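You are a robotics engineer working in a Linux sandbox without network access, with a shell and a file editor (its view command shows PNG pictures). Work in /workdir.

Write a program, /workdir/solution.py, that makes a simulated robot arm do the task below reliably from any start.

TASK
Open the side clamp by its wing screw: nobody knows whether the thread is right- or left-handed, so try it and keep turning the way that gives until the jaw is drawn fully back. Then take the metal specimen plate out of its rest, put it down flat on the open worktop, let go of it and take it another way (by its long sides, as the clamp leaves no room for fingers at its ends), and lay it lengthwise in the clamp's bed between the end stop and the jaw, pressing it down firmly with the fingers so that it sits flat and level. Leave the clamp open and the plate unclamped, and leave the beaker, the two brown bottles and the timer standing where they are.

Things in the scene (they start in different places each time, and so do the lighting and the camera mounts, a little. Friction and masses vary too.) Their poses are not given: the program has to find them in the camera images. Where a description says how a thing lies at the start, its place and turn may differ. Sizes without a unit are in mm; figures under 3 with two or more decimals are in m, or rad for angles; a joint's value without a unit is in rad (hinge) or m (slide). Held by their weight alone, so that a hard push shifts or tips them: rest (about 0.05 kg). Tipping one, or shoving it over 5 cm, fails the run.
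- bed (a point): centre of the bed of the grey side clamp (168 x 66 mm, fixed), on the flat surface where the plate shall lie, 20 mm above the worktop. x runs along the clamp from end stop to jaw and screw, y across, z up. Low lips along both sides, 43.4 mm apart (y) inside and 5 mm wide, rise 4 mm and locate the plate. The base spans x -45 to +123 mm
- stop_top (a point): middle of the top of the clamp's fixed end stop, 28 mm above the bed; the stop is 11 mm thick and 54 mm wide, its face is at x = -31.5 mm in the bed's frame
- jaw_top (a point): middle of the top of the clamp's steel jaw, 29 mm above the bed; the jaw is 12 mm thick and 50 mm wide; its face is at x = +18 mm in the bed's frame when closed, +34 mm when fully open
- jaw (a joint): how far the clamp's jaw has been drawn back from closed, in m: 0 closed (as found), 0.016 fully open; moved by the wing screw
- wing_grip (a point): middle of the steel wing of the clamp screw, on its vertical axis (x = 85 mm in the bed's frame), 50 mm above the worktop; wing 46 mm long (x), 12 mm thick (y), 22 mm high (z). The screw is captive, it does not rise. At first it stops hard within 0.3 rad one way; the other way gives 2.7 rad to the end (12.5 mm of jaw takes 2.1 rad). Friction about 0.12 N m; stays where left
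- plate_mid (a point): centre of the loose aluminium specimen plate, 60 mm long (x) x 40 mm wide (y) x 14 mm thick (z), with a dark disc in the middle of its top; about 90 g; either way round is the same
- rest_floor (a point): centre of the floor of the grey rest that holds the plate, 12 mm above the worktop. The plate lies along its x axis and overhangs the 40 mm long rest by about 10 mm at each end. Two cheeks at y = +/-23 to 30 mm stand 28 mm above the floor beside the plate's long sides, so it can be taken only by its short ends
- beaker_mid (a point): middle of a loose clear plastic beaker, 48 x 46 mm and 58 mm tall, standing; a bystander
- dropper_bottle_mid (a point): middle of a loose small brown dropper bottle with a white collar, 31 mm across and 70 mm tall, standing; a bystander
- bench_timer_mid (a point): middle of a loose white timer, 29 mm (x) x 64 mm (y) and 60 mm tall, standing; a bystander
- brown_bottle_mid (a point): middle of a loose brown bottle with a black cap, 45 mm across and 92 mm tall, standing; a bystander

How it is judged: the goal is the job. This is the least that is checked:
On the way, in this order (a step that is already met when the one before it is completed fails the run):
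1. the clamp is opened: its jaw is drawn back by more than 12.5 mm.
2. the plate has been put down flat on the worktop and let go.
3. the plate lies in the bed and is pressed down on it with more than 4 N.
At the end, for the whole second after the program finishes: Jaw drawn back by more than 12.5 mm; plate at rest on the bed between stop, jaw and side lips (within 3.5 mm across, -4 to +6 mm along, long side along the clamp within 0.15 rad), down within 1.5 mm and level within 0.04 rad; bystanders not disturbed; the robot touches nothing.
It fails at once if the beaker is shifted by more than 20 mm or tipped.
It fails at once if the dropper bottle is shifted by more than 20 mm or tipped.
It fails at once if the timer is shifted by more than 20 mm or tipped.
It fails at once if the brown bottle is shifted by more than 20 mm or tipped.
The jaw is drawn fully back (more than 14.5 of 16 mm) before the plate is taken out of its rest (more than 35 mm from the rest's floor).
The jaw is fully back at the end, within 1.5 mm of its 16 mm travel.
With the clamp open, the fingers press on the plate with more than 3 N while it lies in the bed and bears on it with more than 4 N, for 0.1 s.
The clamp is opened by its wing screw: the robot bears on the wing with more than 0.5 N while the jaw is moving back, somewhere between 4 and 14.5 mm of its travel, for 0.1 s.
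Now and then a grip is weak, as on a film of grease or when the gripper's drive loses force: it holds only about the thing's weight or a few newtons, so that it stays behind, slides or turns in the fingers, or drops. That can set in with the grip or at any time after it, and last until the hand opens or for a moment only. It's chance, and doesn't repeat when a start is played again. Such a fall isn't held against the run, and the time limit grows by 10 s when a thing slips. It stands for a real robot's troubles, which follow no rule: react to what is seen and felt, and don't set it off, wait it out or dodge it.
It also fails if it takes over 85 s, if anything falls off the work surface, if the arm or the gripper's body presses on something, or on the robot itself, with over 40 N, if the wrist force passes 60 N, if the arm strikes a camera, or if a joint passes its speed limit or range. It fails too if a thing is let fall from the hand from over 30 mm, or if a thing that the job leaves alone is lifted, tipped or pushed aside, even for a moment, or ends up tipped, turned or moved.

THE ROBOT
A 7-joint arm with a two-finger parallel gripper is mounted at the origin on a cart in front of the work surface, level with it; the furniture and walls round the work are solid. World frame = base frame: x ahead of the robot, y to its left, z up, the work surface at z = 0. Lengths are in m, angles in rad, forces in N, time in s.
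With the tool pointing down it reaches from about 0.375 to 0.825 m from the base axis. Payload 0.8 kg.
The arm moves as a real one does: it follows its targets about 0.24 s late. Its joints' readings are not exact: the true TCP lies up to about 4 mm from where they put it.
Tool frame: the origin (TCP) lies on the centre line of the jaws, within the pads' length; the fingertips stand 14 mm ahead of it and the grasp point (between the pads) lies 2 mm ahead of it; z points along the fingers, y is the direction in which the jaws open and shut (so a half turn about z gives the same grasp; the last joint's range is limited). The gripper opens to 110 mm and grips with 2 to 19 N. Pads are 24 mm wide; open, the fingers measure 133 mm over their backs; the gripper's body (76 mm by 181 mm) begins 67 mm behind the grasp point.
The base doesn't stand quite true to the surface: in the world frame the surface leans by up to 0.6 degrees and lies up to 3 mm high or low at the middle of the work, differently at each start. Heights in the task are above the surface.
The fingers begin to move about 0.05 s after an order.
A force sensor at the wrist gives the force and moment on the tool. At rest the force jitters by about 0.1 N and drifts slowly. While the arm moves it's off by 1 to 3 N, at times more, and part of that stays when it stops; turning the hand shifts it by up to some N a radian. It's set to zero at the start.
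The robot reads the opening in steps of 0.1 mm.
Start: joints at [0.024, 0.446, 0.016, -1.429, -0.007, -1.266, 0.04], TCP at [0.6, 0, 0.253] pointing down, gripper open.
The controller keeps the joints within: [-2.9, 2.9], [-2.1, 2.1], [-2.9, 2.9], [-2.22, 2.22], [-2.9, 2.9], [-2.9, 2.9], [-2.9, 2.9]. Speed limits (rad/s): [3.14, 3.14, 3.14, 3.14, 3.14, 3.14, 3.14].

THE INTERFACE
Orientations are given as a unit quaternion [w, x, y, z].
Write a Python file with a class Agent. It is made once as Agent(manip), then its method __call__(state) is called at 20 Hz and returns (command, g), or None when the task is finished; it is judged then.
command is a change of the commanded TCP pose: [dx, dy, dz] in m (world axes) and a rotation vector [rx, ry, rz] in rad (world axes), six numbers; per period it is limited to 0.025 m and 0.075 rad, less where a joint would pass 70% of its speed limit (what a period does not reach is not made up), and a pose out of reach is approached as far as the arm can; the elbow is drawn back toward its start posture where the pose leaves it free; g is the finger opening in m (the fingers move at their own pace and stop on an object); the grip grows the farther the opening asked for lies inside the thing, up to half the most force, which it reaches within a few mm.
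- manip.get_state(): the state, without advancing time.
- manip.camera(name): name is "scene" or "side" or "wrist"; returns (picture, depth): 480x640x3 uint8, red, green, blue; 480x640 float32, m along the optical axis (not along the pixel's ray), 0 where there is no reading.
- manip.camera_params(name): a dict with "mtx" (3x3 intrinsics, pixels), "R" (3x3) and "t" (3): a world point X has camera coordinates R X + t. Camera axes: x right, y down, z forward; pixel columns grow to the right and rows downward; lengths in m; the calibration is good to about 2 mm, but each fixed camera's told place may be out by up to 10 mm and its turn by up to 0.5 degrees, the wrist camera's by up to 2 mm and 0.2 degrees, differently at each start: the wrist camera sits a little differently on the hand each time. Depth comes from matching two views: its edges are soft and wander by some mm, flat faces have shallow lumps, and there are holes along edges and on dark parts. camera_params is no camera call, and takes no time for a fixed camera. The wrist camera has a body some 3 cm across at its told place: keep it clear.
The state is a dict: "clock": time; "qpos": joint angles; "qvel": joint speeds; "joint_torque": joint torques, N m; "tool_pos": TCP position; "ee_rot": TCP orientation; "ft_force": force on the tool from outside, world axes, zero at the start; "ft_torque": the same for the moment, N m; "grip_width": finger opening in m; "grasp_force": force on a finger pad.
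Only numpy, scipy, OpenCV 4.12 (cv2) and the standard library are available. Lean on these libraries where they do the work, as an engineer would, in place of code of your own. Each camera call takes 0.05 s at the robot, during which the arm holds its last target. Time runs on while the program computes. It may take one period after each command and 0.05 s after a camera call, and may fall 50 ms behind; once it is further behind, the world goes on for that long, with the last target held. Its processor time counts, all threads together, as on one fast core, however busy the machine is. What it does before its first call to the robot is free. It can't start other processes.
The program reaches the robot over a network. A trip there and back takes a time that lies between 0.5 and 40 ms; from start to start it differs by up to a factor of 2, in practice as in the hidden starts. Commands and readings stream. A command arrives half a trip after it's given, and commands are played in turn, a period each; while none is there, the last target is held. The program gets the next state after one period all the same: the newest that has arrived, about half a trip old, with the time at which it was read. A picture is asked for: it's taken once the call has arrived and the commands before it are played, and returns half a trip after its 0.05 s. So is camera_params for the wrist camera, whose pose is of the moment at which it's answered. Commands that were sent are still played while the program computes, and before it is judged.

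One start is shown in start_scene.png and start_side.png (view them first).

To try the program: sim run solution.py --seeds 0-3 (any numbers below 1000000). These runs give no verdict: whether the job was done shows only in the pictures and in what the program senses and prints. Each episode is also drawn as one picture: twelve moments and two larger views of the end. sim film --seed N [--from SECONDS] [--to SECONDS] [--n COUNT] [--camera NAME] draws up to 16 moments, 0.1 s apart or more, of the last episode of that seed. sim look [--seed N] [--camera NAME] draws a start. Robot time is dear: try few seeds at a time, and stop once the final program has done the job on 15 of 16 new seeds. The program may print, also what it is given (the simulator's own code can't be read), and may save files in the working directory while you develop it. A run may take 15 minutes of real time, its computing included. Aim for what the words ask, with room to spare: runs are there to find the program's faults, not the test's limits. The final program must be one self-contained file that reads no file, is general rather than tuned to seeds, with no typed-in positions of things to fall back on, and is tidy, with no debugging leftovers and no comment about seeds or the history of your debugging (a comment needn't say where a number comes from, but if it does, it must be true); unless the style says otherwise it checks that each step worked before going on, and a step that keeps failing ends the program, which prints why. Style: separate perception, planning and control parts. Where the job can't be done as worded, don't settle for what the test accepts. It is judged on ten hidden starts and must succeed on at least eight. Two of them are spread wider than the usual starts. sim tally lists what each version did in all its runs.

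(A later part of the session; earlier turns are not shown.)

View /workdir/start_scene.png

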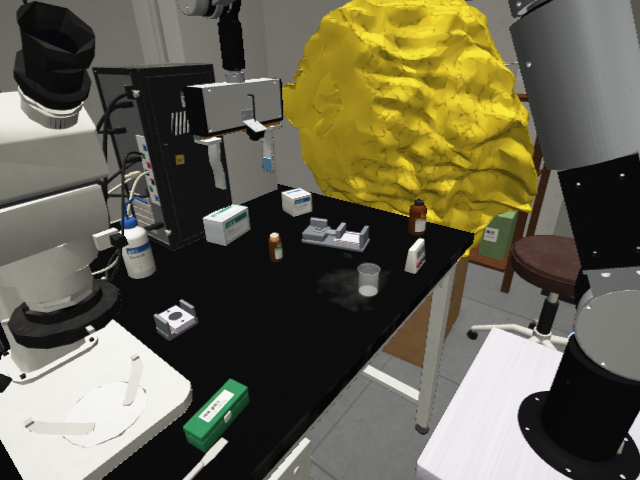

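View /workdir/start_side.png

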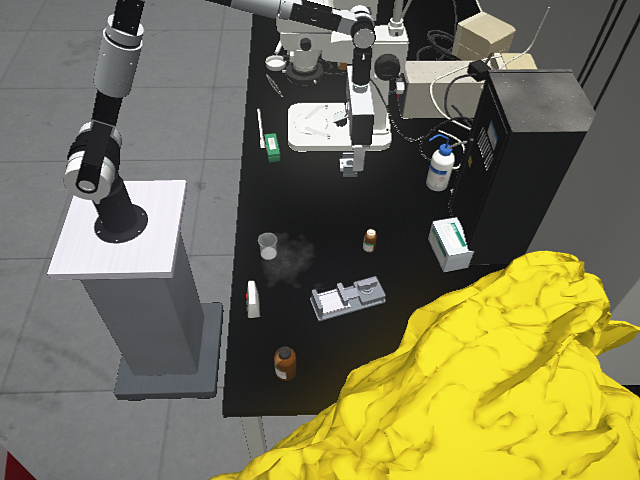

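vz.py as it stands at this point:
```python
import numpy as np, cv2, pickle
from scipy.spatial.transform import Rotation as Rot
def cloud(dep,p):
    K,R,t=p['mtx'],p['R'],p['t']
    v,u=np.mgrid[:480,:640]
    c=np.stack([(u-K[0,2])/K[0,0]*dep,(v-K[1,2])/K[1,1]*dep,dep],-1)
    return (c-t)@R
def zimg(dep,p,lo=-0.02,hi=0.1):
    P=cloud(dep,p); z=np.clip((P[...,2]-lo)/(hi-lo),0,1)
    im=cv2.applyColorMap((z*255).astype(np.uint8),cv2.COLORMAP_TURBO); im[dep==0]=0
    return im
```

```bash
cd /workdir; python3 -c "
from vz import *
np.set_printoptions(precision=2,suppress=True,linewidth=200)
log,fr=pickle.load(open('data/exp2.pkl','rb'))
def row(i):
  st,p,y,g=log[i]
  R=Rot.from_quat(st['ee_rot'],scalar_first=True)
  e=(R*(Rot.from_euler('z',y)*Rot.from_euler('x',np.pi)).inv()).as_rotvec()
  print(i,round(st['clock'],3),p*1e3,(st['tool_pos']-p)*1e3,e*1e3,st['ft_force'],st['ft_torque']*1e3,'q7',round(st['qpos'][6],3),round(y,3),g,st['grip_width'],round(st['grasp_force'],2))
for i in range(0,50):row(i)
for i in range(50,len(log)-60,8):row(i)
for i in range(len(log)-62,len(log)):row(i)
for f in fr:
  st=f[3];R=Rot.from_quat(st['ee_rot'],scalar_first=True).as_matrix();p=f[2]
  print(R.T@(-p['R'].T@p['t']-st['tool_pos'])*1e3, Rot.from_matrix(p['R']@R).as_rotvec()*1e3)
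"
```

```bash
cd /workdir; python3 -c "
from vz import *
log,fr=pickle.load(open('data/exp2.pkl','rb'))
a=cv2.resize(fr[4][0][130:460,240:440,::-1],None,fx=3,fy=3,interpolation=cv2.INTER_CUBIC)
b=cv2.resize(fr[5][0][160:325,190:520,::-1],None,fx=3,fy=3,interpolation=cv2.INTER_CUBIC)
c=cv2.resize(fr[9][0][195:360,200:530,::-1],None,fx=3,fy=3,interpolation=cv2.INTER_CUBIC)
cv2.imwrite('m.png',np.hstack([a,np.vstack([b,c])]))"
```

View /workdir/m.png

```text
0 0.0 [600.   0. 253.] [-0.32  0.09 -1.24] [0.21 1.49 0.  ] [0. 0. 0.] [ 0.74  3.87 -2.11] q7 0.04 0.0 0.11 0.10988 0.0
1 0.033 [600.   0. 253.] [-0.32  0.09 -1.24] [ 0.21  1.49 -0.  ] [-0.19 -0.09  0.02] [ 0.95 -1.08 -7.18] q7 0.04 0.0 0.11 0.10988 0.0
2 0.083 [600.   0. 253.] [-0.33  0.08 -1.24] [ 0.21  1.5  -0.  ] [ 0.14 -0.07 -0.14] [-4.21  8.23 -0.36] q7 0.04 0.0 0.11 0.10988 0.0
3 0.133 [600.   0. 253.] [-0.32  0.09 -1.24] [ 0.21  1.49 -0.  ] [-0.   -0.04 -0.09] [ 3.22  2.37 -2.1 ] q7 0.04 0.0 0.11 0.10988 0.0
4 0.183 [599.75  -1.11 253.14] [-0.07  1.2  -1.37] [ 0.21  1.5  -0.  ] [-0.09 -0.14  0.12] [-1.37  4.83 -2.72] q7 0.04 0.0 0.11 0.10988 0.0
5 0.342 [599.02  -4.33 253.53] [ 0.66  4.41 -1.77] [ 0.21  1.5  -0.  ] [-0.1  -0.01  0.03] [ 0.11 -7.67  1.8 ] q7 0.04 0.0 0.11 0.10988 0.0
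6 0.392 [597.85  -9.45 254.16] [ 1.82  9.54 -2.4 ] [ 0.21  1.5  -0.  ] [0.07 0.03 0.07] [-1.66 -3.87  1.68] q7 0.04 0.0 0.11 0.10988 0.0
7 0.442 [596.3 -16.3 255. ] [ 3.38 16.38 -3.23] [ 0.22  1.48 -0.01] [ 0.18 -0.14 -0.21] [  3.89 -15.42   4.17] q7 0.04 0.0 0.11 0.10988 0.0
8 0.492 [594.39 -24.67 256.03] [ 5.27 24.75 -4.04] [0.23 1.13 0.02] [ 0.01 -0.19 -0.16] [  0.39   1.61 -10.83] q7 0.04 0.0 0.11 0.10988 0.0
9 0.542 [592.19 -34.38 257.22] [ 7.46 34.06 -4.8 ] [0.29 0.4  1.83] [ 0.29  0.35 -0.07] [28.9   1.53 -0.28] q7 0.038 0.0 0.11 0.10988 0.0
10 0.592 [589.72 -45.23 258.55] [ 9.9  43.32 -5.43] [ 0.32 -0.77  3.73] [0.1  0.47 0.1 ] [32.33 -0.56 -0.07] q7 0.033 0.0 0.11 0.10988 0.0
11 0.642 [587.04 -57.04 260.  ] [12.51 52.23 -5.85] [ 0.66 -2.49  5.52] [-0.23  1.3  -0.06] [38.63 -0.18  3.37] q7 0.026 0.0 0.11 0.10988 0.0
12 0.692 [584.18 -69.61 261.54] [15.15 60.12 -6.03] [ 1.16 -4.72  6.24] [ 0.64  1.25 -0.4 ] [51.32 -5.9   0.55] q7 0.017 0.0 0.11 0.10988 0.0
13 0.742 [581.19 -82.75 263.16] [17.53 66.44 -5.95] [ 1.02 -6.79  5.87] [ 0.25  0.58 -0.12] [ 44.48 -29.7    6.11] q7 0.005 0.0 0.11 0.10988 0.0
14 0.792 [578.12 -96.28 264.82] [19.11 71.41 -6.23] [ 0.6  -7.56  4.88] [ 0.01 -0.13  1.22] [ 19.22 -15.97   3.41] q7 -0.009 0.0 0.11 0.10988 0.0
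15 0.842 [ 575.  -110.   266.5] [19.98 75.32 -6.91] [ 0.14 -7.02  3.72] [0.6  0.49 0.09] [17.92  9.39 -8.4 ] q7 -0.026 0.0 0.11 0.10988 0.0
16 0.892 [ 571.88 -123.72  268.18] [20.69 78.42 -7.47] [-0.16 -6.6   3.  ] [ 1.17 -0.98  0.97] [14.25  9.61  0.74] q7 -0.044 0.0 0.11 0.10988 0.0
17 0.942 [ 568.81 -137.25  269.84] [21.27 80.59 -7.81] [-0.36 -6.45  2.6 ] [-0.79  0.16  0.55] [19.19  7.33  0.33] q7 -0.064 0.0 0.11 0.10988 0.0
18 0.992 [ 565.82 -150.39  271.46] [21.63 81.69 -7.95] [-0.56 -6.43  2.33] [0.41 1.15 1.06] [22.66  5.06 -2.7 ] q7 -0.086 0.0 0.11 0.10988 0.0
19 1.042 [ 562.96 -162.96  273.  ] [21.72 81.62 -7.94] [-0.77 -6.43  2.06] [-0.47  0.1   0.92] [16.35 -2.55  0.68] q7 -0.109 0.0 0.11 0.10988 0.0
20 1.092 [ 560.28 -174.77  274.45] [21.32 80.4  -7.98] [-0.95 -5.96  1.76] [ 0.74 -0.53  0.48] [ 0.02 -7.16 -2.96] q7 -0.133 0.0 0.11 0.10988 0.0
21 1.142 [ 557.81 -185.62  275.78] [20.29 78.05 -8.23] [-0.96 -4.6   1.43] [-0.36 -0.97  1.54] [ 4.81 -7.59  5.64] q7 -0.157 0.0 0.11 0.10988 0.0
22 1.192 [ 555.61 -195.33  276.97] [18.64 74.59 -8.68] [-0.76 -2.38  1.05] [-1.31 -1.27  0.8 ] [-1.47 -7.97 -1.77] q7 -0.181 0.0 0.11 0.10988 0.0
23 1.242 [ 553.7 -203.7  278. ] [16.41 70.05 -9.29] [-0.27  0.59  0.64] [-0.4   0.04 -0.09] [-7.18 22.02 -0.32] q7 -0.205 0.0 0.11 0.10988 0.0
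24 1.292 [ 552.15 -210.55  278.84] [14.32 64.28 -9.28] [0.11 2.37 0.23] [ 0.8  -1.95  0.02] [-2.36  8.5  -1.24] q7 -0.228 0.0 0.11 0.10988 0.0
25 1.342 [ 550.98 -215.67  279.47] [12.43 57.23 -8.31] [ 0.09  2.32 -0.15] [ 0.06 -0.99 -1.72] [-8.67  4.15 -5.16] q7 -0.25 0.0 0.11 0.10988 0.0
26 1.392 [ 550.25 -218.89  279.86] [10.44 48.94 -6.74] [-0.18  1.36 -0.53] [ 0.42 -1.31 -1.6 ] [-16.41   3.32   2.92] q7 -0.27 0.0 0.11 0.10988 0.0
27 1.442 [ 550. -220.  280.] [ 8.17 39.45 -4.83] [-0.58  0.05 -0.92] [-0.16  0.   -1.22] [-17.44   8.26  -1.9 ] q7 -0.289 0.0 0.11 0.10988 0.0
28 1.492 [ 550. -220.  280.] [ 5.86 29.94 -2.83] [-1.05 -1.36 -1.32] [ 1.09 -0.73 -0.88] [-25.88   2.19   2.1 ] q7 -0.306 0.0 0.11 0.10988 0.0
29 1.542 [ 550. -220.  280.] [ 3.85 21.71 -1.08] [-1.47 -2.56 -1.69] [-0.22  0.46 -1.16] [-35.     7.52   3.39] q7 -0.32 0.0 0.11 0.10988 0.0
30 1.592 [ 550. -220.  280.] [ 2.37 14.96  0.01] [-1.65 -3.14 -1.98] [0.03 0.89 0.23] [-36.03  14.56  -8.4 ] q7 -0.332 0.0 0.11 0.10988 0.0
31 1.642 [ 550. -220.  280.] [1.37 9.88 0.46] [-1.55 -3.07 -2.07] [ 0.34 -0.63 -0.27] [-32.76  10.79  -3.69] q7 -0.341 0.0 0.11 0.10988 0.0
32 1.692 [ 550. -220.  280.] [0.7  6.34 0.47] [-1.26 -2.54 -2.  ] [ 0.09 -0.6  -0.43] [-20.61   7.94   2.09] q7 -0.347 0.0 0.11 0.10988 0.0
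33 1.742 [ 550. -220.  280.] [0.19 3.87 0.32] [-1.06 -1.83 -2.04] [-0.29 -0.48 -0.09] [-16.95   2.99  -2.63] q7 -0.351 0.0 0.11 0.10988 0.0
34 1.792 [ 550. -220.  280.] [-0.18  2.18  0.13] [-0.86 -1.2  -2.25] [-0.16 -0.13 -0.42] [-8.2  -0.13  6.43] q7 -0.354 0.0 0.11 0.10988 0.0
35 1.842 [ 550. -220.  280.] [-0.46  1.   -0.02] [-0.72 -0.74 -2.61] [ 0.36 -0.02 -0.26] [-5.73 -3.33 -0.79] q7 -0.356 0.0 0.11 0.10988 0.0
36 1.892 [ 550. -220.  280.] [-0.68  0.13 -0.12] [-0.62 -0.43 -3.15] [-0.13 -0.17  0.23] [ 2.24 -4.65  4.13] q7 -0.357 0.0 0.11 0.10988 0.0
37 1.942 [ 550. -220.  280.] [-0.88 -0.54 -0.18] [-0.56 -0.24 -3.81] [-0.48 -0.06 -0.02] [-10.35  -0.43  -3.47] q7 -0.357 0.0 0.11 0.10988 0.0
38 1.992 [ 550. -220.  280.] [-0.88 -0.75 -0.25] [-0.17 -0.24 -3.91] [-0.25  0.02 -0.19] [-13.7    3.84   4.16] q7 -0.357 0.0 0.11 0.10988 0.0
39 2.042 [ 550. -220.  280.] [-0.67 -0.53 -0.32] [ 0.35 -0.34 -3.25] [ 0.05  0.12 -0.02] [-3.06 -2.   -6.85] q7 -0.358 0.0 0.11 0.10988 0.0
40 2.092 [ 550. -220.  280.] [-0.47 -0.32 -0.38] [ 0.37 -0.28 -2.2 ] [0.11 0.   0.02] [ 7.6   8.19 -0.73] q7 -0.358 0.0 0.11 0.10988 0.0
41 2.142 [ 550. -220.  280.] [-0.28 -0.14 -0.42] [ 0.39 -0.25 -1.25] [ 0.04 -0.16 -0.03] [1.   3.03 4.1 ] q7 -0.358 0.0 0.11 0.10988 0.0
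42 2.192 [ 550. -220.  280.] [-0.13 -0.03 -0.46] [ 0.38 -0.22 -0.48] [0.04 0.12 0.09] [ 5.69 -4.26  2.17] q7 -0.358 0.0 0.11 0.10988 0.0
43 2.242 [ 550. -220.  280.] [-0.01  0.01 -0.5 ] [ 0.35 -0.18  0.12] [-0.21  0.11 -0.05] [ 3.25 -2.88  6.67] q7 -0.358 0.0 0.11 0.10988 0.0
44 2.292 [ 550. -220.  280.] [ 0.08  0.02 -0.53] [ 0.31 -0.15  0.61] [ 0.17  0.13 -0.03] [ 5.07 -0.07  1.35] q7 -0.358 0.0 0.11 0.10988 0.0
45 2.342 [ 550. -220.  280.] [ 0.15 -0.   -0.56] [ 0.27 -0.12  1.03] [-0.13  0.04  0.09] [-6.67 -0.88 -2.03] q7 -0.358 0.0 0.11 0.10988 0.0
46 2.392 [ 550. -220.  280.] [ 0.22 -0.03 -0.58] [ 0.24 -0.09  1.4 ] [-0.09  0.05 -0.04] [-1.66 -3.47 -6.43] q7 -0.358 0.0 0.11 0.10988 0.0
47 2.442 [ 550. -220.  280.] [ 0.28 -0.06 -0.61] [ 0.21 -0.06  1.11] [-0.23 -0.21  0.19] [ 6.28  2.87 -1.14] q7 -0.357 0.0 0.11 0.10988 0.0
48 2.492 [ 549.9  -218.66  279.39] [ 0.44 -1.43 -0.02] [ 0.19 -0.04  2.56] [-0.11  0.07  0.05] [-0.14 -0.59 -2.95] q7 -0.356 -0.002 0.11 0.10988 0.0
49 2.65 [ 549.61 -214.79  277.64] [ 0.89 -5.38  1.66] [0.15 0.02 6.94] [ 0.02  0.06 -0.08] [ 0.91 -0.36  0.47] q7 -0.355 -0.006 0.11 0.10988 0.0
50 2.7 [ 549.14 -208.61  274.84] [  1.4  -11.57   4.44] [ 0.14  0.02 14.54] [-0.19 -0.16  0.19] [-1.55  2.81  0.65] q7 -0.355 -0.014 0.11 0.10988 0.0
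58 3.1 [ 541.25 -104.02  227.48] [  7.94 -86.06  37.5 ] [-0.77 -1.71 98.89] [ 0.32  0.   -0.38] [-30.69   8.17   2.08] q7 -0.26 -0.144 0.11 0.10988 0.0
66 3.5 [532.24  15.29 173.45] [ 10.01 -91.47  40.52] [ -0.18  -1.42 108.81] [-0.28  0.57  0.55] [12.93  2.91  6.32] q7 0.074 -0.293 0.11 0.10988 0.0
74 3.9 [530.  45. 160.] [  3.63 -19.26  11.09] [ 1.34 -5.66 23.1 ] [-0.5   1.07  0.42] [44.14  2.26 -2.55] q7 0.385 -0.33 0.11 0.10988 0.0
82 4.3 [530.  45. 160.] [ 0.65 -0.11  0.6 ] [ 0.88 -1.71  1.87] [ 0.25 -0.16 -0.01] [-1.03  2.86  2.1 ] q7 0.443 -0.33 0.11 0.10988 0.0
90 4.7 [530.  45. 160.] [ 0.17  0.17 -0.4 ] [-0.71 -0.31  1.45] [ 0.01 -0.36  0.41] [-21.16   8.14   6.79] q7 0.444 -0.33 0.11 0.10988 0.0
98 5.208 [525.89  46.03 147.66] [ 4.06 -0.9  10.95] [ 0.03 -0.86 -0.81] [ 0.13 -0.44 -0.08] [ 0.6  -5.44 -3.9 ] q7 0.444 -0.33 0.11 0.10988 0.0
106 5.608 [516.33  48.42 118.98] [ 7.43 -1.81 21.48] [ 0.05 -0.1   1.06] [-0.33  0.36  0.45] [-3.88  7.58  1.07] q7 0.444 -0.33 0.11 0.10988 0.0
114 6.008 [510.1   49.97 100.3 ] [ 4.34 -1.07 12.56] [0.01 0.44 0.4 ] [-0.31 -0.38 -0.24] [-10.14   9.21   6.46] q7 0.448 -0.33 0.11 0.10988 0.0
122 6.408 [510.  50. 100.] [ 0.26 -0.06  0.28] [ 0.02  0.02 -0.04] [-0.05 -0.41 -0.18] [-8.    1.49  7.09] q7 0.449 -0.33 0.11 0.10988 0.0
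130 6.808 [510.  50. 100.] [ 0.07 -0.   -0.41] [ 0.06 -0.22 -1.11] [ 0.2  -0.36  0.15] [-4.57 -9.66  2.2 ] q7 0.449 -0.33 0.11 0.10988 0.0
138 7.325 [513.44  48.71 100.43] [-3.59  1.27 -1.03] [-0.01  0.21 -0.25] [-0.03 -0.18  0.13] [-5.66  0.99 -4.19] q7 0.447 -0.33 0.11 0.10988 0.0
146 7.725 [545.01  36.87 104.38] [-27.64  10.37  -4.95] [-0.75  3.9   1.98] [-0.36 -0.59 -0.95] [5.93 6.96 1.25] q7 0.438 -0.33 0.11 0.10988 0.0
154 8.125 [581.03  23.36 108.88] [-27.02   9.39  -3.97] [-0.39  0.19 -2.07] [0.42 0.26 1.05] [ 1.4  -7.64 -0.99] q7 0.412 -0.33 0.11 0.10988 0.0
162 8.525 [590.  20. 110.] [-5.27  1.88 -1.21] [ 0.03 -0.39 -0.64] [ 0.76 -0.43  0.  ] [-12.06 -12.38  -2.09] q7 0.393 -0.33 0.11 0.10988 0.0
170 8.925 [590.  20. 110.] [-0.24  0.18 -0.44] [ 0.08 -0.06  0.19] [-0.13 -0.13 -0.12] [-4.09 -5.69 -2.33] q7 0.39 -0.33 0.11 0.10988 0.0
178 9.325 [590.  20. 110.] [-0.    0.04 -0.48] [ 0.04 -0.04  0.79] [ 0.17 -0.24 -0.09] [-7.78 -3.91  6.  ] q7 0.39 -0.33 0.11 0.10988 0.0
186 9.842 [586.71  21.1  110.  ] [ 3.61 -1.02 -0.61] [  -0.15   -0.03 -157.7 ] [-0.07 -0.31 -0.07] [-2.63  3.61 -7.82] q7 0.379 -0.158 0.11 0.10988 0.0
194 10.242 [577.63  24.12 110.  ] [10.3  -2.25 -1.17] [   0.4    -0.87 -374.02] [-0.51 -1.23  0.53] [ 2.84 -3.49  6.85] q7 0.152 0.317 0.11 0.10988 0.0
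202 10.642 [567.39  27.54 110.  ] [11.07 -2.51 -1.1 ] [   1.08   -0.63 -414.61] [ 0.88  0.19 -1.25] [-1.59 -1.28  7.12] q7 -0.288 0.853 0.11 0.10988 0.0
210 11.042 [560.66  29.78 110.  ] [ 8.16 -1.48 -0.98] [   1.51   -0.7  -263.58] [0.13 0.18 0.53] [10.22 11.01 -4.79] q7 -0.743 1.205 0.11 0.10988 0.0
218 11.442 [560.  30. 110.] [ 3.86 -0.13 -0.88] [  1.47  -1.27 -28.93] [ 0.34 -0.22  0.12] [-17.09   4.23   5.07] q7 -0.997 1.24 0.11 0.10988 0.0
226 11.842 [560.  30. 110.] [ 0.14 -0.18 -0.77] [ 0.29  0.59 -0.91] [ 0.25 -0.08  0.04] [ 7.92 16.55 -1.28] q7 -1.04 1.24 0.11 0.10988 0.0
234 12.242 [560.  30. 110.] [-2.35 -0.05 -0.97] [-0.62  2.97 -4.11] [ 0.4  -0.11 -0.33] [ 7.72 23.74  7.31] q7 -1.057 1.245 0.11 0.10988 0.0
242 12.75 [560.  30. 110.] [-0.13 -0.01 -0.11] [  -0.06   -0.44 -255.64] [0.65 0.31 0.49] [ 5.23 12.09 -4.99] q7 -1.122 1.552 0.11 0.10988 0.0
250 13.15 [560.  30. 110.] [3.78 0.08 0.08] [   1.25   -4.47 -423.49] [0.98 0.01 0.54] [14.36  3.38  6.62] q7 -1.471 2.094 0.11 0.10988 0.0
258 13.55 [560.  30. 110.] [ 3.77  0.18 -1.03] [   1.86   -3.25 -329.72] [-0.57  0.51 -0.31] [8.24 6.6  3.69] q7 -1.962 2.53 0.11 0.10988 0.0
266 13.95 [560.  30. 110.] [ 3.74  0.21 -1.04] [  1.76  -3.39 -51.77] [-0.39  0.31  0.14] [-6.51 20.19  1.08] q7 -2.295 2.6 0.11 0.10988 0.0
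274 14.35 [560.  30. 110.] [ 0.64 -0.14 -0.76] [ 0.42 -0.25 -2.06] [-0.25  0.12 -0.05] [ 5.87 22.41  6.4 ] q7 -2.361 2.6 0.11 0.10988 0.0
282 14.75 [560.  30. 110.] [-2.35 -0.19 -1.17] [-0.88  3.88  0.44] [0.06 0.07 0.31] [ 5.08 10.36 -0.28] q7 -2.384 2.6 0.11 0.10988 0.0
290 15.258 [560.  30. 110.] [-0.01  0.01  0.2 ] [-0.07 -0.91 74.94] [-0.89  0.54 -0.1 ] [ 2.44 23.63  5.42] q7 -2.396 2.517 0.11 0.10988 0.0
298 15.658 [560.  30. 110.] [-0.03  0.02 -0.5 ] [  0.06   0.18 184.3 ] [0.08 0.44 0.1 ] [ 3.59 14.29  7.29] q7 -2.302 2.285 0.11 0.10988 0.0
306 16.058 [560.  30. 110.] [ 0.12  0.1  -0.53] [  0.16  -0.37 276.64] [0.   0.61 0.13] [ 8.41 12.46  3.51] q7 -2.083 1.935 0.11 0.10988 0.0
314 16.458 [560.  30. 110.] [ 0.44  0.16 -0.55] [  0.1   -1.52 346.78] [-0.43 -0.34 -0.61] [ 3.35 16.74  2.31] q7 -1.76 1.493 0.11 0.10988 0.0
322 16.858 [560.  30. 110.] [ 0.43  0.18 -0.57] [  0.05  -1.5  394.67] [-0.09 -0.34  0.4 ] [-0.43 10.26  0.38] q7 -1.356 0.99 0.11 0.10988 0.0
330 17.258 [560.  30. 110.] [ 0.44  0.18 -0.57] [ -0.03  -1.53 420.3 ] [0.31 0.75 0.13] [0.54 7.02 4.01] q7 -0.897 0.452 0.11 0.10988 0.0
338 17.658 [560.  30. 110.] [ 0.45  0.19 -0.56] [ -0.15  -1.58 423.69] [-0.93 -0.57  0.15] [ 2.4   3.05 -5.02] q7 -0.408 -0.091 0.11 0.10988 0.0
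346 18.058 [560.  30. 110.] [ 0.48  0.2  -0.54] [ -0.29  -1.66 404.83] [ 0.24 -0.52  0.49] [-5.94  2.62 -0.11] q7 0.084 -0.61 0.11 0.10988 0.0
354 18.458 [560.  30. 110.] [ 0.51  0.21 -0.51] [ -0.44  -1.75 363.7 ] [0.33 0.57 0.37] [-2.33 11.19  1.7 ] q7 0.556 -1.078 0.11 0.10988 0.0
362 18.858 [560.  30. 110.] [ 0.54  0.21 -0.48] [ -0.55  -1.84 300.31] [ 0.42  0.41 -0.34] [-17.05   7.21  -3.28] q7 0.981 -1.466 0.11 0.10988 0.0
370 19.258 [560.  30. 110.] [ 0.57  0.19 -0.46] [ -0.61  -1.92 214.62] [-0.62 -0.88  0.17] [-10.53  12.82  -4.34] q7 1.334 -1.746 0.11 0.10988 0.0
378 19.658 [560.  30. 110.] [ 0.48 -0.53 -0.55] [ -3.12  -0.82 104.06] [ 0.15 -0.28 -0.15] [-0.72 17.49 -3.13] q7 1.589 -1.888 0.11 0.10988 0.0
386 20.058 [560.  30. 110.] [2.92 0.74 0.03] [-2.94 -3.83 11.99] [-0.29  0.04  0.19] [4.45 0.87 2.97] q7 1.72 -1.9 0.11 0.10988 0.0
394 20.458 [560.  30. 110.] [ 0.35 -0.13 -0.35] [-0.08 -0.55 -0.15] [-0.33  0.07  0.03] [-5.09 12.02 -0.28] q7 1.762 -1.9 0.11 0.10988 0.0
402 20.858 [560.    29.8  110.14] [ 0.04  0.14 -0.63] [ 0.   -0.02 -3.11] [-0.37 -0.24 -0.17] [-6.99 12.7  17.28] q7 1.792 -1.897 0.11 0.10988 0.0
410 21.367 [560.    15.91 119.76] [ 0.04 11.82 -8.75] [  -0.23   -0.   -170.69] [-0.66  0.43  0.13] [-0.93 12.93 -2.25] q7 1.783 -1.694 0.11 0.10988 0.0
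418 21.767 [560.   -13.22 139.92] [  0.42  23.1  -16.54] [   0.41   -1.16 -335.75] [-0.55 -0.8   0.49] [-5.61 12.32 -7.41] q7 1.545 -1.268 0.11 0.10988 0.0
426 22.167 [560.   -48.21 164.15] [ -0.1   27.31 -19.82] [   0.56   -0.14 -398.62] [-0.71 -0.7   1.46] [-9.58  1.16  0.43] q7 1.104 -0.757 0.11 0.10988 0.0
434 22.567 [560.   -79.69 185.94] [ -3.96  24.39 -20.52] [  -0.46    7.61 -354.52] [ 0.47 -0.62 -0.22] [-12.92  -0.28   2.84] q7 0.587 -0.297 0.11 0.10988 0.0
442 22.967 [560.   -98.27 198.8 ] [ -3.74  14.06 -13.23] [   0.14    7.07 -203.23] [-1.07 -0.51 -1.07] [-12.56  -2.51  -1.1 ] q7 0.141 -0.025 0.11 0.10988 0.0
450 23.367 [ 560.   -114.81  196.3 ] [-3.49 16.21 -0.74] [  0.76   6.52 -21.84] [0.05 0.38 0.45] [-11.03   1.74  -4.68] q7 -0.082 0.0 0.11 0.10988 0.0
458 23.767 [ 560.   -180.12  179.97] [ 0.14 52.96 13.61] [-0.07 -1.41  2.66] [0.92 0.7  0.87] [ 2.6  -1.28 -7.26] q7 -0.161 0.0 0.11 0.10988 0.0
466 24.167 [ 560.  -256.8  160.8] [ 0.2  58.57 14.23] [-0.    0.51 -0.  ] [ 0.46  1.04 -0.2 ] [ 7.14 -0.59 -1.74] q7 -0.283 0.0 0.11 0.10988 0.0
474 24.567 [ 560.   -299.35  150.16] [ 0.19 29.91  7.03] [-0.12  0.1  -0.92] [ 0.45 -1.27 -0.2 ] [-24.81  -0.88  -1.84] q7 -0.395 0.0 0.11 0.10988 0.0
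482 24.967 [ 560. -300.  150.] [ 0.22  1.75 -0.  ] [-0.06 -0.57 -0.07] [ 0.01  0.46 -0.14] [-4.68 -7.39 -6.14] q7 -0.438 0.0 0.11 0.10988 0.0
490 25.367 [ 560. -300.  150.] [ 0.13  0.23 -0.38] [ 0.03 -0.27  0.32] [-0.16  0.06 -0.01] [-0.88  1.8   1.79] q7 -0.442 0.0 0.11 0.10988 0.0
498 25.875 [ 560.   -300.    148.88] [-0.3  -0.59  0.63] [  0.04  -0.05 -29.07] [-0.01 -0.18  0.08] [ 3.15 -4.99  4.98] q7 -0.443 0.028 0.11 0.10988 0.0
506 26.275 [ 560.   -300.    137.81] [ 1.25 -2.73 10.95] [  -3.27   -4.45 -225.51] [-1.07 -0.08 -0.25] [ -0.07   1.5  -18.39] q7 -0.518 0.305 0.11 0.10988 0.0
514 26.675 [ 560.   -300.    122.19] [ 2.19 -3.19 14.75] [  -3.59   -6.35 -305.5 ] [ 0.65  0.59 -0.17] [9.04 5.14 5.7 ] q7 -0.799 0.695 0.11 0.10988 0.0
522 27.075 [ 560.   -300.    111.12] [ 2.13 -3.27 10.66] [  -3.58   -5.77 -210.05] [ 0.06  1.   -0.31] [8.92 4.88 4.59] q7 -1.137 0.972 0.11 0.10988 0.0
530 27.475 [ 560. -300.  110.] [ 1.96 -3.09  2.97] [ -3.5   -5.11 -26.68] [ 0.14  0.02 -0.33] [10.15 -4.21 -3.35] q7 -1.335 1.0 0.11 0.10988 0.0
538 27.875 [ 560. -300.  110.] [ 0.11 -0.47 -0.28] [ 0.28 -0.62 -0.95] [-0.15 -0.16  0.07] [6.73 7.47 1.99] q7 -1.367 1.0 0.11 0.10988 0.0
544 28.175 [ 560. -300.  110.] [-1.15  0.72 -1.46] [1.3  2.53 0.4 ] [ 0.19  0.07 -0.11] [ 4.93  7.18 -5.55] q7 -1.376 1.0 0.11 0.10988 0.0
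545 28.225 [ 560. -300.  110.] [-1.37  0.86 -1.65] [1.49 3.01 0.48] [ 0.52 -0.1   0.36] [13.39  1.16  0.18] q7 -1.378 1.0 0.11 0.10988 0.0
546 28.275 [ 560. -300.  110.] [-1.59  0.99 -1.83] [1.7  3.47 0.53] [-0.01 -0.13  0.27] [ 6.01 -7.2  -5.  ] q7 -1.379 1.0 0.0 0.10988 0.0
547 28.442 [ 560. -300.  110.] [-1.69  1.01 -1.92] [1.74 3.72 0.45] [ 0.17  0.24 -0.1 ] [10.24 -5.32 -8.68] q7 -1.383 1.0 0.0 0.10988 0.0
548 28.492 [ 560. -300.  110.] [-1.31  0.77 -1.59] [1.31 2.91 0.34] [-0.01  0.54 -0.02] [ 5.6   2.01 10.01] q7 -1.384 1.0 0.0 0.109344 0.0
549 28.542 [ 560. -300.  110.] [-0.95  0.58 -1.29] [0.99 2.14 0.28] [0.3  0.4  0.24] [ 5.05  2.7  -0.71] q7 -1.385 1.0 0.0 0.10505600000000001 0.0
550 28.592 [ 560. -300.  110.] [-0.69  0.46 -1.07] [0.8  1.56 0.24] [ 0.05 -0.06 -0.2 ] [ 2.91  7.31 -2.31] q7 -1.385 1.0 0.0 0.09889200000000001 0.0
551 28.642 [ 560. -300.  110.] [-0.5   0.36 -0.91] [0.64 1.14 0.2 ] [ 0.3  -0.    0.04] [ 5.63  4.05 10.69] q7 -1.386 1.0 0.0 0.092192 0.0
552 28.692 [ 560. -300.  110.] [-0.38  0.27 -0.8 ] [0.52 0.86 0.13] [0.24 0.16 0.  ] [14.99 10.63  0.24] q7 -1.387 1.0 0.0 0.08522400000000001 0.0
553 28.742 [ 560. -300.  110.] [-0.29  0.19 -0.72] [0.42 0.68 0.06] [0.26 0.17 0.29] [ 6.45 -0.53 -5.8 ] q7 -1.388 1.0 0.0 0.078122 0.0
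554 28.792 [ 560. -300.  110.] [-0.23  0.14 -0.67] [0.34 0.53 0.02] [0.11 0.21 0.22] [ 8.85  7.97 -6.92] q7 -1.389 1.0 0.0 0.07102 0.0
555 28.842 [ 560. -300.  110.] [-0.18  0.1  -0.63] [ 0.28  0.44 -0.02] [ 0.21 -0.02  0.21] [ 5.73  0.43 -3.42] q7 -1.39 1.0 0.0 0.063918 0.0
556 28.892 [ 560. -300.  110.] [-0.14  0.07 -0.6 ] [ 0.23  0.35 -0.02] [ 0.17  0.11 -0.05] [ 9.95  5.21 -4.58] q7 -1.391 1.0 0.0 0.056816000000000005 0.0
557 28.942 [ 560. -300.  110.] [-0.07  0.04 -0.57] [ 0.14  0.16 -0.03] [-0.07  0.2   0.04] [ 8.04  5.56 10.47] q7 -1.392 1.0 0.0 0.049714 0.0
558 28.992 [ 560. -300.  110.] [-0.04  0.03 -0.56] [ 0.12  0.11 -0.02] [0.14 0.14 0.15] [ 6.24  3.07 -0.14] q7 -1.393 1.0 0.0 0.042612000000000004 0.0
559 29.042 [ 560. -300.  110.] [-0.02  0.03 -0.54] [ 0.1   0.07 -0.02] [0.01 0.02 0.19] [-1.06  4.98  8.46] q7 -1.394 1.0 0.0 0.03551 0.0
560 29.092 [ 560. -300.  110.] [-0.    0.02 -0.53] [ 0.08  0.04 -0.02] [-0.09  0.14 -0.16] [ 7.95  5.87 -2.18] q7 -1.395 1.0 0.0 0.028408000000000003 0.0
561 29.142 [ 560. -300.  110.] [ 0.01  0.02 -0.52] [ 0.07  0.01 -0.02] [-0.09 -0.05  0.07] [ 3.16  3.08 -1.  ] q7 -1.396 1.0 0.0 0.021306000000000002 0.0
562 29.192 [ 560. -300.  110.] [ 0.02  0.01 -0.51] [ 0.06 -0.02 -0.01] [ 0.04 -0.06  0.1 ] [ 3.76  1.56 -2.98] q7 -1.397 1.0 0.0 0.014204000000000001 0.0
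563 29.242 [ 560. -300.  110.] [ 0.03  0.01 -0.51] [ 0.05 -0.04 -0.02] [-0.15  0.05  0.2 ] [18.42  6.25 -2.77] q7 -1.398 1.0 0.0 0.007102000000000001 0.0
564 29.292 [ 560. -300.  110.] [ 0.04  0.   -0.51] [ 0.04 -0.06 -0.02] [-0.    0.04  0.09] [9.04 4.58 3.17] q7 -1.399 1.0 0.0 0.002546 0.0
565 29.342 [ 560. -300.  110.] [ 0.04  0.   -0.5 ] [ 0.03 -0.07 -0.02] [0.15 0.04 0.08] [ 7.89  0.2  -4.43] q7 -1.4 1.0 0.0 0.000938 0.0
566 29.392 [ 560. -300.  110.] [ 0.05 -0.   -0.5 ] [ 0.02 -0.09 -0.02] [-0.05  0.02  0.05] [4.26 7.42 0.33] q7 -1.401 1.0 0.0 0.000536 0.0
567 29.442 [ 560. -300.  110.] [ 0.05 -0.   -0.5 ] [ 0.02 -0.11 -0.02] [0.04 0.05 0.28] [13.28  5.44  5.74] q7 -1.402 1.0 0.0 0.000536 0.0
568 29.492 [ 560. -300.  110.] [ 0.06 -0.01 -0.5 ] [ 0.01 -0.12 -0.02] [ 0.19  0.16 -0.02] [ 7.99  2.98 -2.39] q7 -1.403 1.0 0.0 0.000536 0.0
569 29.542 [ 560. -300.  110.] [ 0.06 -0.01 -0.49] [ 0.01 -0.14 -0.03] [0.01 0.37 0.06] [7.77 9.86 2.04] q7 -1.403 1.0 0.0 0.000536 0.0
570 29.592 [ 560. -300.  110.] [ 0.07 -0.01 -0.5 ] [ 0.   -0.15 -0.03] [0.1  0.03 0.33] [13.27  0.73 -0.48] q7 -1.404 1.0 0.0 0.000536 0.0
571 29.642 [ 560. -300.  110.] [ 0.07 -0.01 -0.49] [-0.01 -0.16 -0.02] [0.01 0.12 0.12] [ 9.95  0.95 -6.09] q7 -1.405 1.0 0.0 0.000536 0.0
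572 29.692 [ 560. -300.  110.] [ 0.07 -0.02 -0.49] [-0.01 -0.18 -0.03] [-0.02  0.07  0.02] [1.23 4.31 4.23] q7 -1.406 1.0 0.0 0.000536 0.0
573 29.742 [ 560. -300.  110.] [ 0.08 -0.02 -0.49] [-0.02 -0.19 -0.03] [0.01 0.09 0.01] [-3.9   2.94 -3.14] q7 -1.407 1.0 0.0 0.000536 0.0
574 29.792 [ 560. -300.  110.] [ 0.08 -0.02 -0.49] [-0.03 -0.21 -0.03] [0.04 0.07 0.07] [7.55 1.25 4.49] q7 -1.407 1.0 0.0 0.000536 0.0
575 29.842 [ 560. -300.  110.] [ 0.08 -0.02 -0.49] [-0.03 -0.22 -0.02] [-0.08  0.16 -0.03] [7.46 4.94 5.03] q7 -1.408 1.0 0.0 0.000536 0.0
576 29.892 [ 560. -300.  110.] [ 0.09 -0.03 -0.49] [-0.04 -0.23 -0.03] [-0.11  0.    0.11] [-2.79 -0.63 -1.3 ] q7 -1.409 1.0 0.0 0.000536 0.0
577 29.942 [ 560. -300.  110.] [ 0.09 -0.03 -0.49] [-0.05 -0.26 -0.03] [-0.09  0.09  0.06] [5.74 2.63 6.45] q7 -1.41 1.0 0.0 0.000536 0.0
578 29.992 [ 560. -300.  110.] [ 0.1  -0.03 -0.49] [-0.05 -0.27 -0.03] [ 0.07 -0.09  0.13] [ 6.16  5.61 -1.85] q7 -1.41 1.0 0.0 0.000536 0.0
579 30.042 [ 560. -300.  110.] [ 0.1  -0.03 -0.49] [-0.06 -0.28 -0.03] [-0.1   0.09 -0.  ] [12.72  5.41 -7.44] q7 -1.411 1.0 0.0 0.000536 0.0
580 30.092 [ 560. -300.  110.] [ 0.11 -0.03 -0.49] [-0.07 -0.3  -0.03] [-0.14  0.05  0.08] [12.86  5.18  5.08] q7 -1.412 1.0 0.0 0.000536 0.0
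581 30.142 [ 560. -300.  110.] [ 0.11 -0.03 -0.49] [-0.07 -0.31 -0.03] [-0.01  0.18  0.04] [ 7.8  -0.66 -0.39] q7 -1.412 1.0 0.0 0.000536 0.0
582 30.192 [ 560. -300.  110.] [ 0.11 -0.04 -0.49] [-0.08 -0.33 -0.03] [-0.15 -0.01  0.04] [8.13 8.91 1.  ] q7 -1.413 1.0 0.0 0.000536 0.0
583 30.242 [ 560. -300.  110.] [ 0.12 -0.04 -0.49] [-0.09 -0.35 -0.03] [ 0.15 -0.05  0.13] [13.09  9.37  3.88] q7 -1.414 1.0 0.0 0.000536 0.0
584 30.292 [ 560. -300.  110.] [ 0.12 -0.04 -0.49] [-0.09 -0.36 -0.03] [-0.04  0.09  0.12] [ 4.78  4.63 -5.81] q7 -1.414 1.0 0.0 0.000536 0.0
585 30.342 [ 560. -300.  110.] [ 0.13 -0.04 -0.49] [-0.11 -0.38 -0.03] [0.02 0.04 0.24] [8.84 5.51 5.81] q7 -1.415 1.0 0.0 0.000536 0.0
586 30.392 [ 560. -300.  110.] [ 0.13 -0.05 -0.49] [-0.11 -0.4  -0.03] [0.16 0.22 0.13] [6.12 2.85 1.72] q7 -1.416 1.0 0.04 0.000536 0.0
587 30.558 [ 560. -300.  110.] [ 0.08 -0.03 -0.49] [-0.05 -0.2  -0.04] [ 0.08 -0.01  0.1 ] [ 8.34 -6.67 -5.55] q7 -1.418 1.0 0.04 0.000536 0.0
588 30.608 [ 560. -300.  110.] [ 0.06 -0.03 -0.49] [-0.05 -0.14 -0.04] [0.03 0.17 0.02] [-0.22 -1.91 -1.47] q7 -1.418 1.0 0.04 0.001072 0.0
589 30.658 [ 560. -300.  110.] [ 0.06 -0.02 -0.49] [-0.02 -0.12 -0.03] [-0.01  0.14  0.14] [ 9.15  6.61 -5.32] q7 -1.418 1.0 0.04 0.005226 0.0
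590 30.708 [ 560. -300.  110.] [ 0.06  0.   -0.49] [ 0.03 -0.1  -0.01] [-0.06  0.1   0.14] [ 3.16  0.08 -4.46] q7 -1.419 1.0 0.04 0.01139 0.0
591 30.758 [ 560. -300.  110.] [ 0.05  0.01 -0.49] [ 0.05 -0.09 -0.  ] [0.11 0.15 0.03] [12.54  8.31  5.05] q7 -1.419 1.0 0.04 0.018090000000000002 0.0
592 30.808 [ 560. -300.  110.] [ 0.04  0.01 -0.49] [ 0.06 -0.07 -0.01] [ 0.02 -0.01 -0.03] [ 0.94  1.69 -4.59] q7 -1.419 1.0 0.04 0.025192 0.0
593 30.858 [ 560. -300.  110.] [ 0.03  0.   -0.49] [ 0.07 -0.05 -0.02] [-0.13  0.04  0.13] [ 8.66  6.55 -3.23] q7 -1.42 1.0 0.04 0.03216 0.0
594 30.908 [ 560. -300.  110.] [ 0.03 -0.   -0.49] [ 0.06 -0.04 -0.03] [-0.02 -0.06 -0.03] [ 9.21  7.46 -1.58] q7 -1.42 1.0 0.04 0.037252 0.0
595 30.958 [ 560. -300.  110.] [ 0.02 -0.01 -0.49] [ 0.06 -0.02 -0.04] [-0.09  0.04  0.09] [ 4.39  0.72 -2.24] q7 -1.421 1.0 0.04 0.038994 0.0
596 31.008 [ 560. -300.  110.] [ 0.02 -0.01 -0.49] [ 0.06 -0.02 -0.04] [-0.02  0.18  0.11] [ 9.46 -7.13 -5.18] q7 -1.421 1.0 0.04 0.039664000000000005 0.0
597 31.058 [ 560. -300.  110.] [ 0.02 -0.   -0.49] [ 0.06 -0.01 -0.04] [ 0.08 -0.03  0.  ] [1.86 5.61 7.95] q7 -1.422 1.0 0.04 0.039932 0.0
598 31.108 [ 560. -300.  110.] [ 0.02 -0.   -0.49] [ 0.06 -0.   -0.03] [ 0.1  -0.01  0.04] [9.73 6.55 3.44] q7 -1.422 1.0 0.04 0.039932 0.0
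599 31.158 [ 560. -300.  110.] [ 0.02 -0.   -0.49] [ 0.06  0.01 -0.03] [0.02 0.16 0.08] [8.98 7.72 8.11] q7 -1.423 1.0 0.04 0.039932 0.0
600 31.208 [ 560. -300.  110.] [ 0.02  0.   -0.49] [ 0.07  0.01 -0.03] [-0.12 -0.03  0.09] [6.9  2.39 4.95] q7 -1.423 1.0 0.04 0.039932 0.0
601 31.258 [ 560. -300.  110.] [ 0.02  0.   -0.49] [ 0.06  0.01 -0.02] [ 0.02 -0.    0.06] [11.43  7.35  2.2 ] q7 -1.424 1.0 0.04 0.039932 0.0
602 31.308 [ 560. -300.  110.] [ 0.02  0.01 -0.49] [ 0.07  0.02 -0.02] [0.08 0.12 0.08] [13.2   6.44  5.74] q7 -1.424 1.0 0.04 0.040066000000000004 0.0
603 31.358 [ 560. -300.  110.] [ 0.02  0.01 -0.49] [ 0.07  0.02 -0.02] [ 0.04 -0.07  0.06] [ 7.9   3.19 -3.29] q7 -1.425 1.0 0.04 0.040066000000000004 0.0
604 31.408 [ 560. -300.  110.] [ 0.02  0.01 -0.49] [ 0.07  0.02 -0.02] [-0.07  0.09  0.01] [ 7.81  9.45 -9.16] q7 -1.425 1.0 0.04 0.040066000000000004 0.0
605 31.458 [ 560. -300.  110.] [ 0.02  0.01 -0.49] [ 0.07  0.02 -0.02] [-0.06  0.06  0.02] [ 8.39  3.83 -2.5 ] q7 -1.425 1.0 0.04 0.040066000000000004 0.0
[  83.35  -13.08 -137.27] [  243.1    242.96 -1557.05]
[  83.49  -13.   -137.21] [  243.14   243.03 -1557.41]
[  83.33  -12.96 -137.21] [  243.1    243.28 -1557.65]
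[  83.32  -13.09 -137.23] [  243.2    242.96 -1556.84]
[  83.38  -13.1  -137.26] [  243.12   242.94 -1556.86]
[  83.61  -12.34 -138.4 ] [  244.24   240.14 -1557.76]
[  82.8   -12.69 -138.02] [  246.08   243.48 -1557.27]
[  83.33  -13.07 -137.26] [  243.12   242.92 -1556.98]
[  83.27  -12.88 -137.26] [  243.09   243.03 -1557.35]
[  83.33  -13.39 -136.96] [  242.51   243.72 -1556.89]
[  83.35  -13.1  -137.27] [  243.05   243.04 -1557.03]
[  83.36  -13.09 -137.27] [  243.1    242.97 -1557.04]
```

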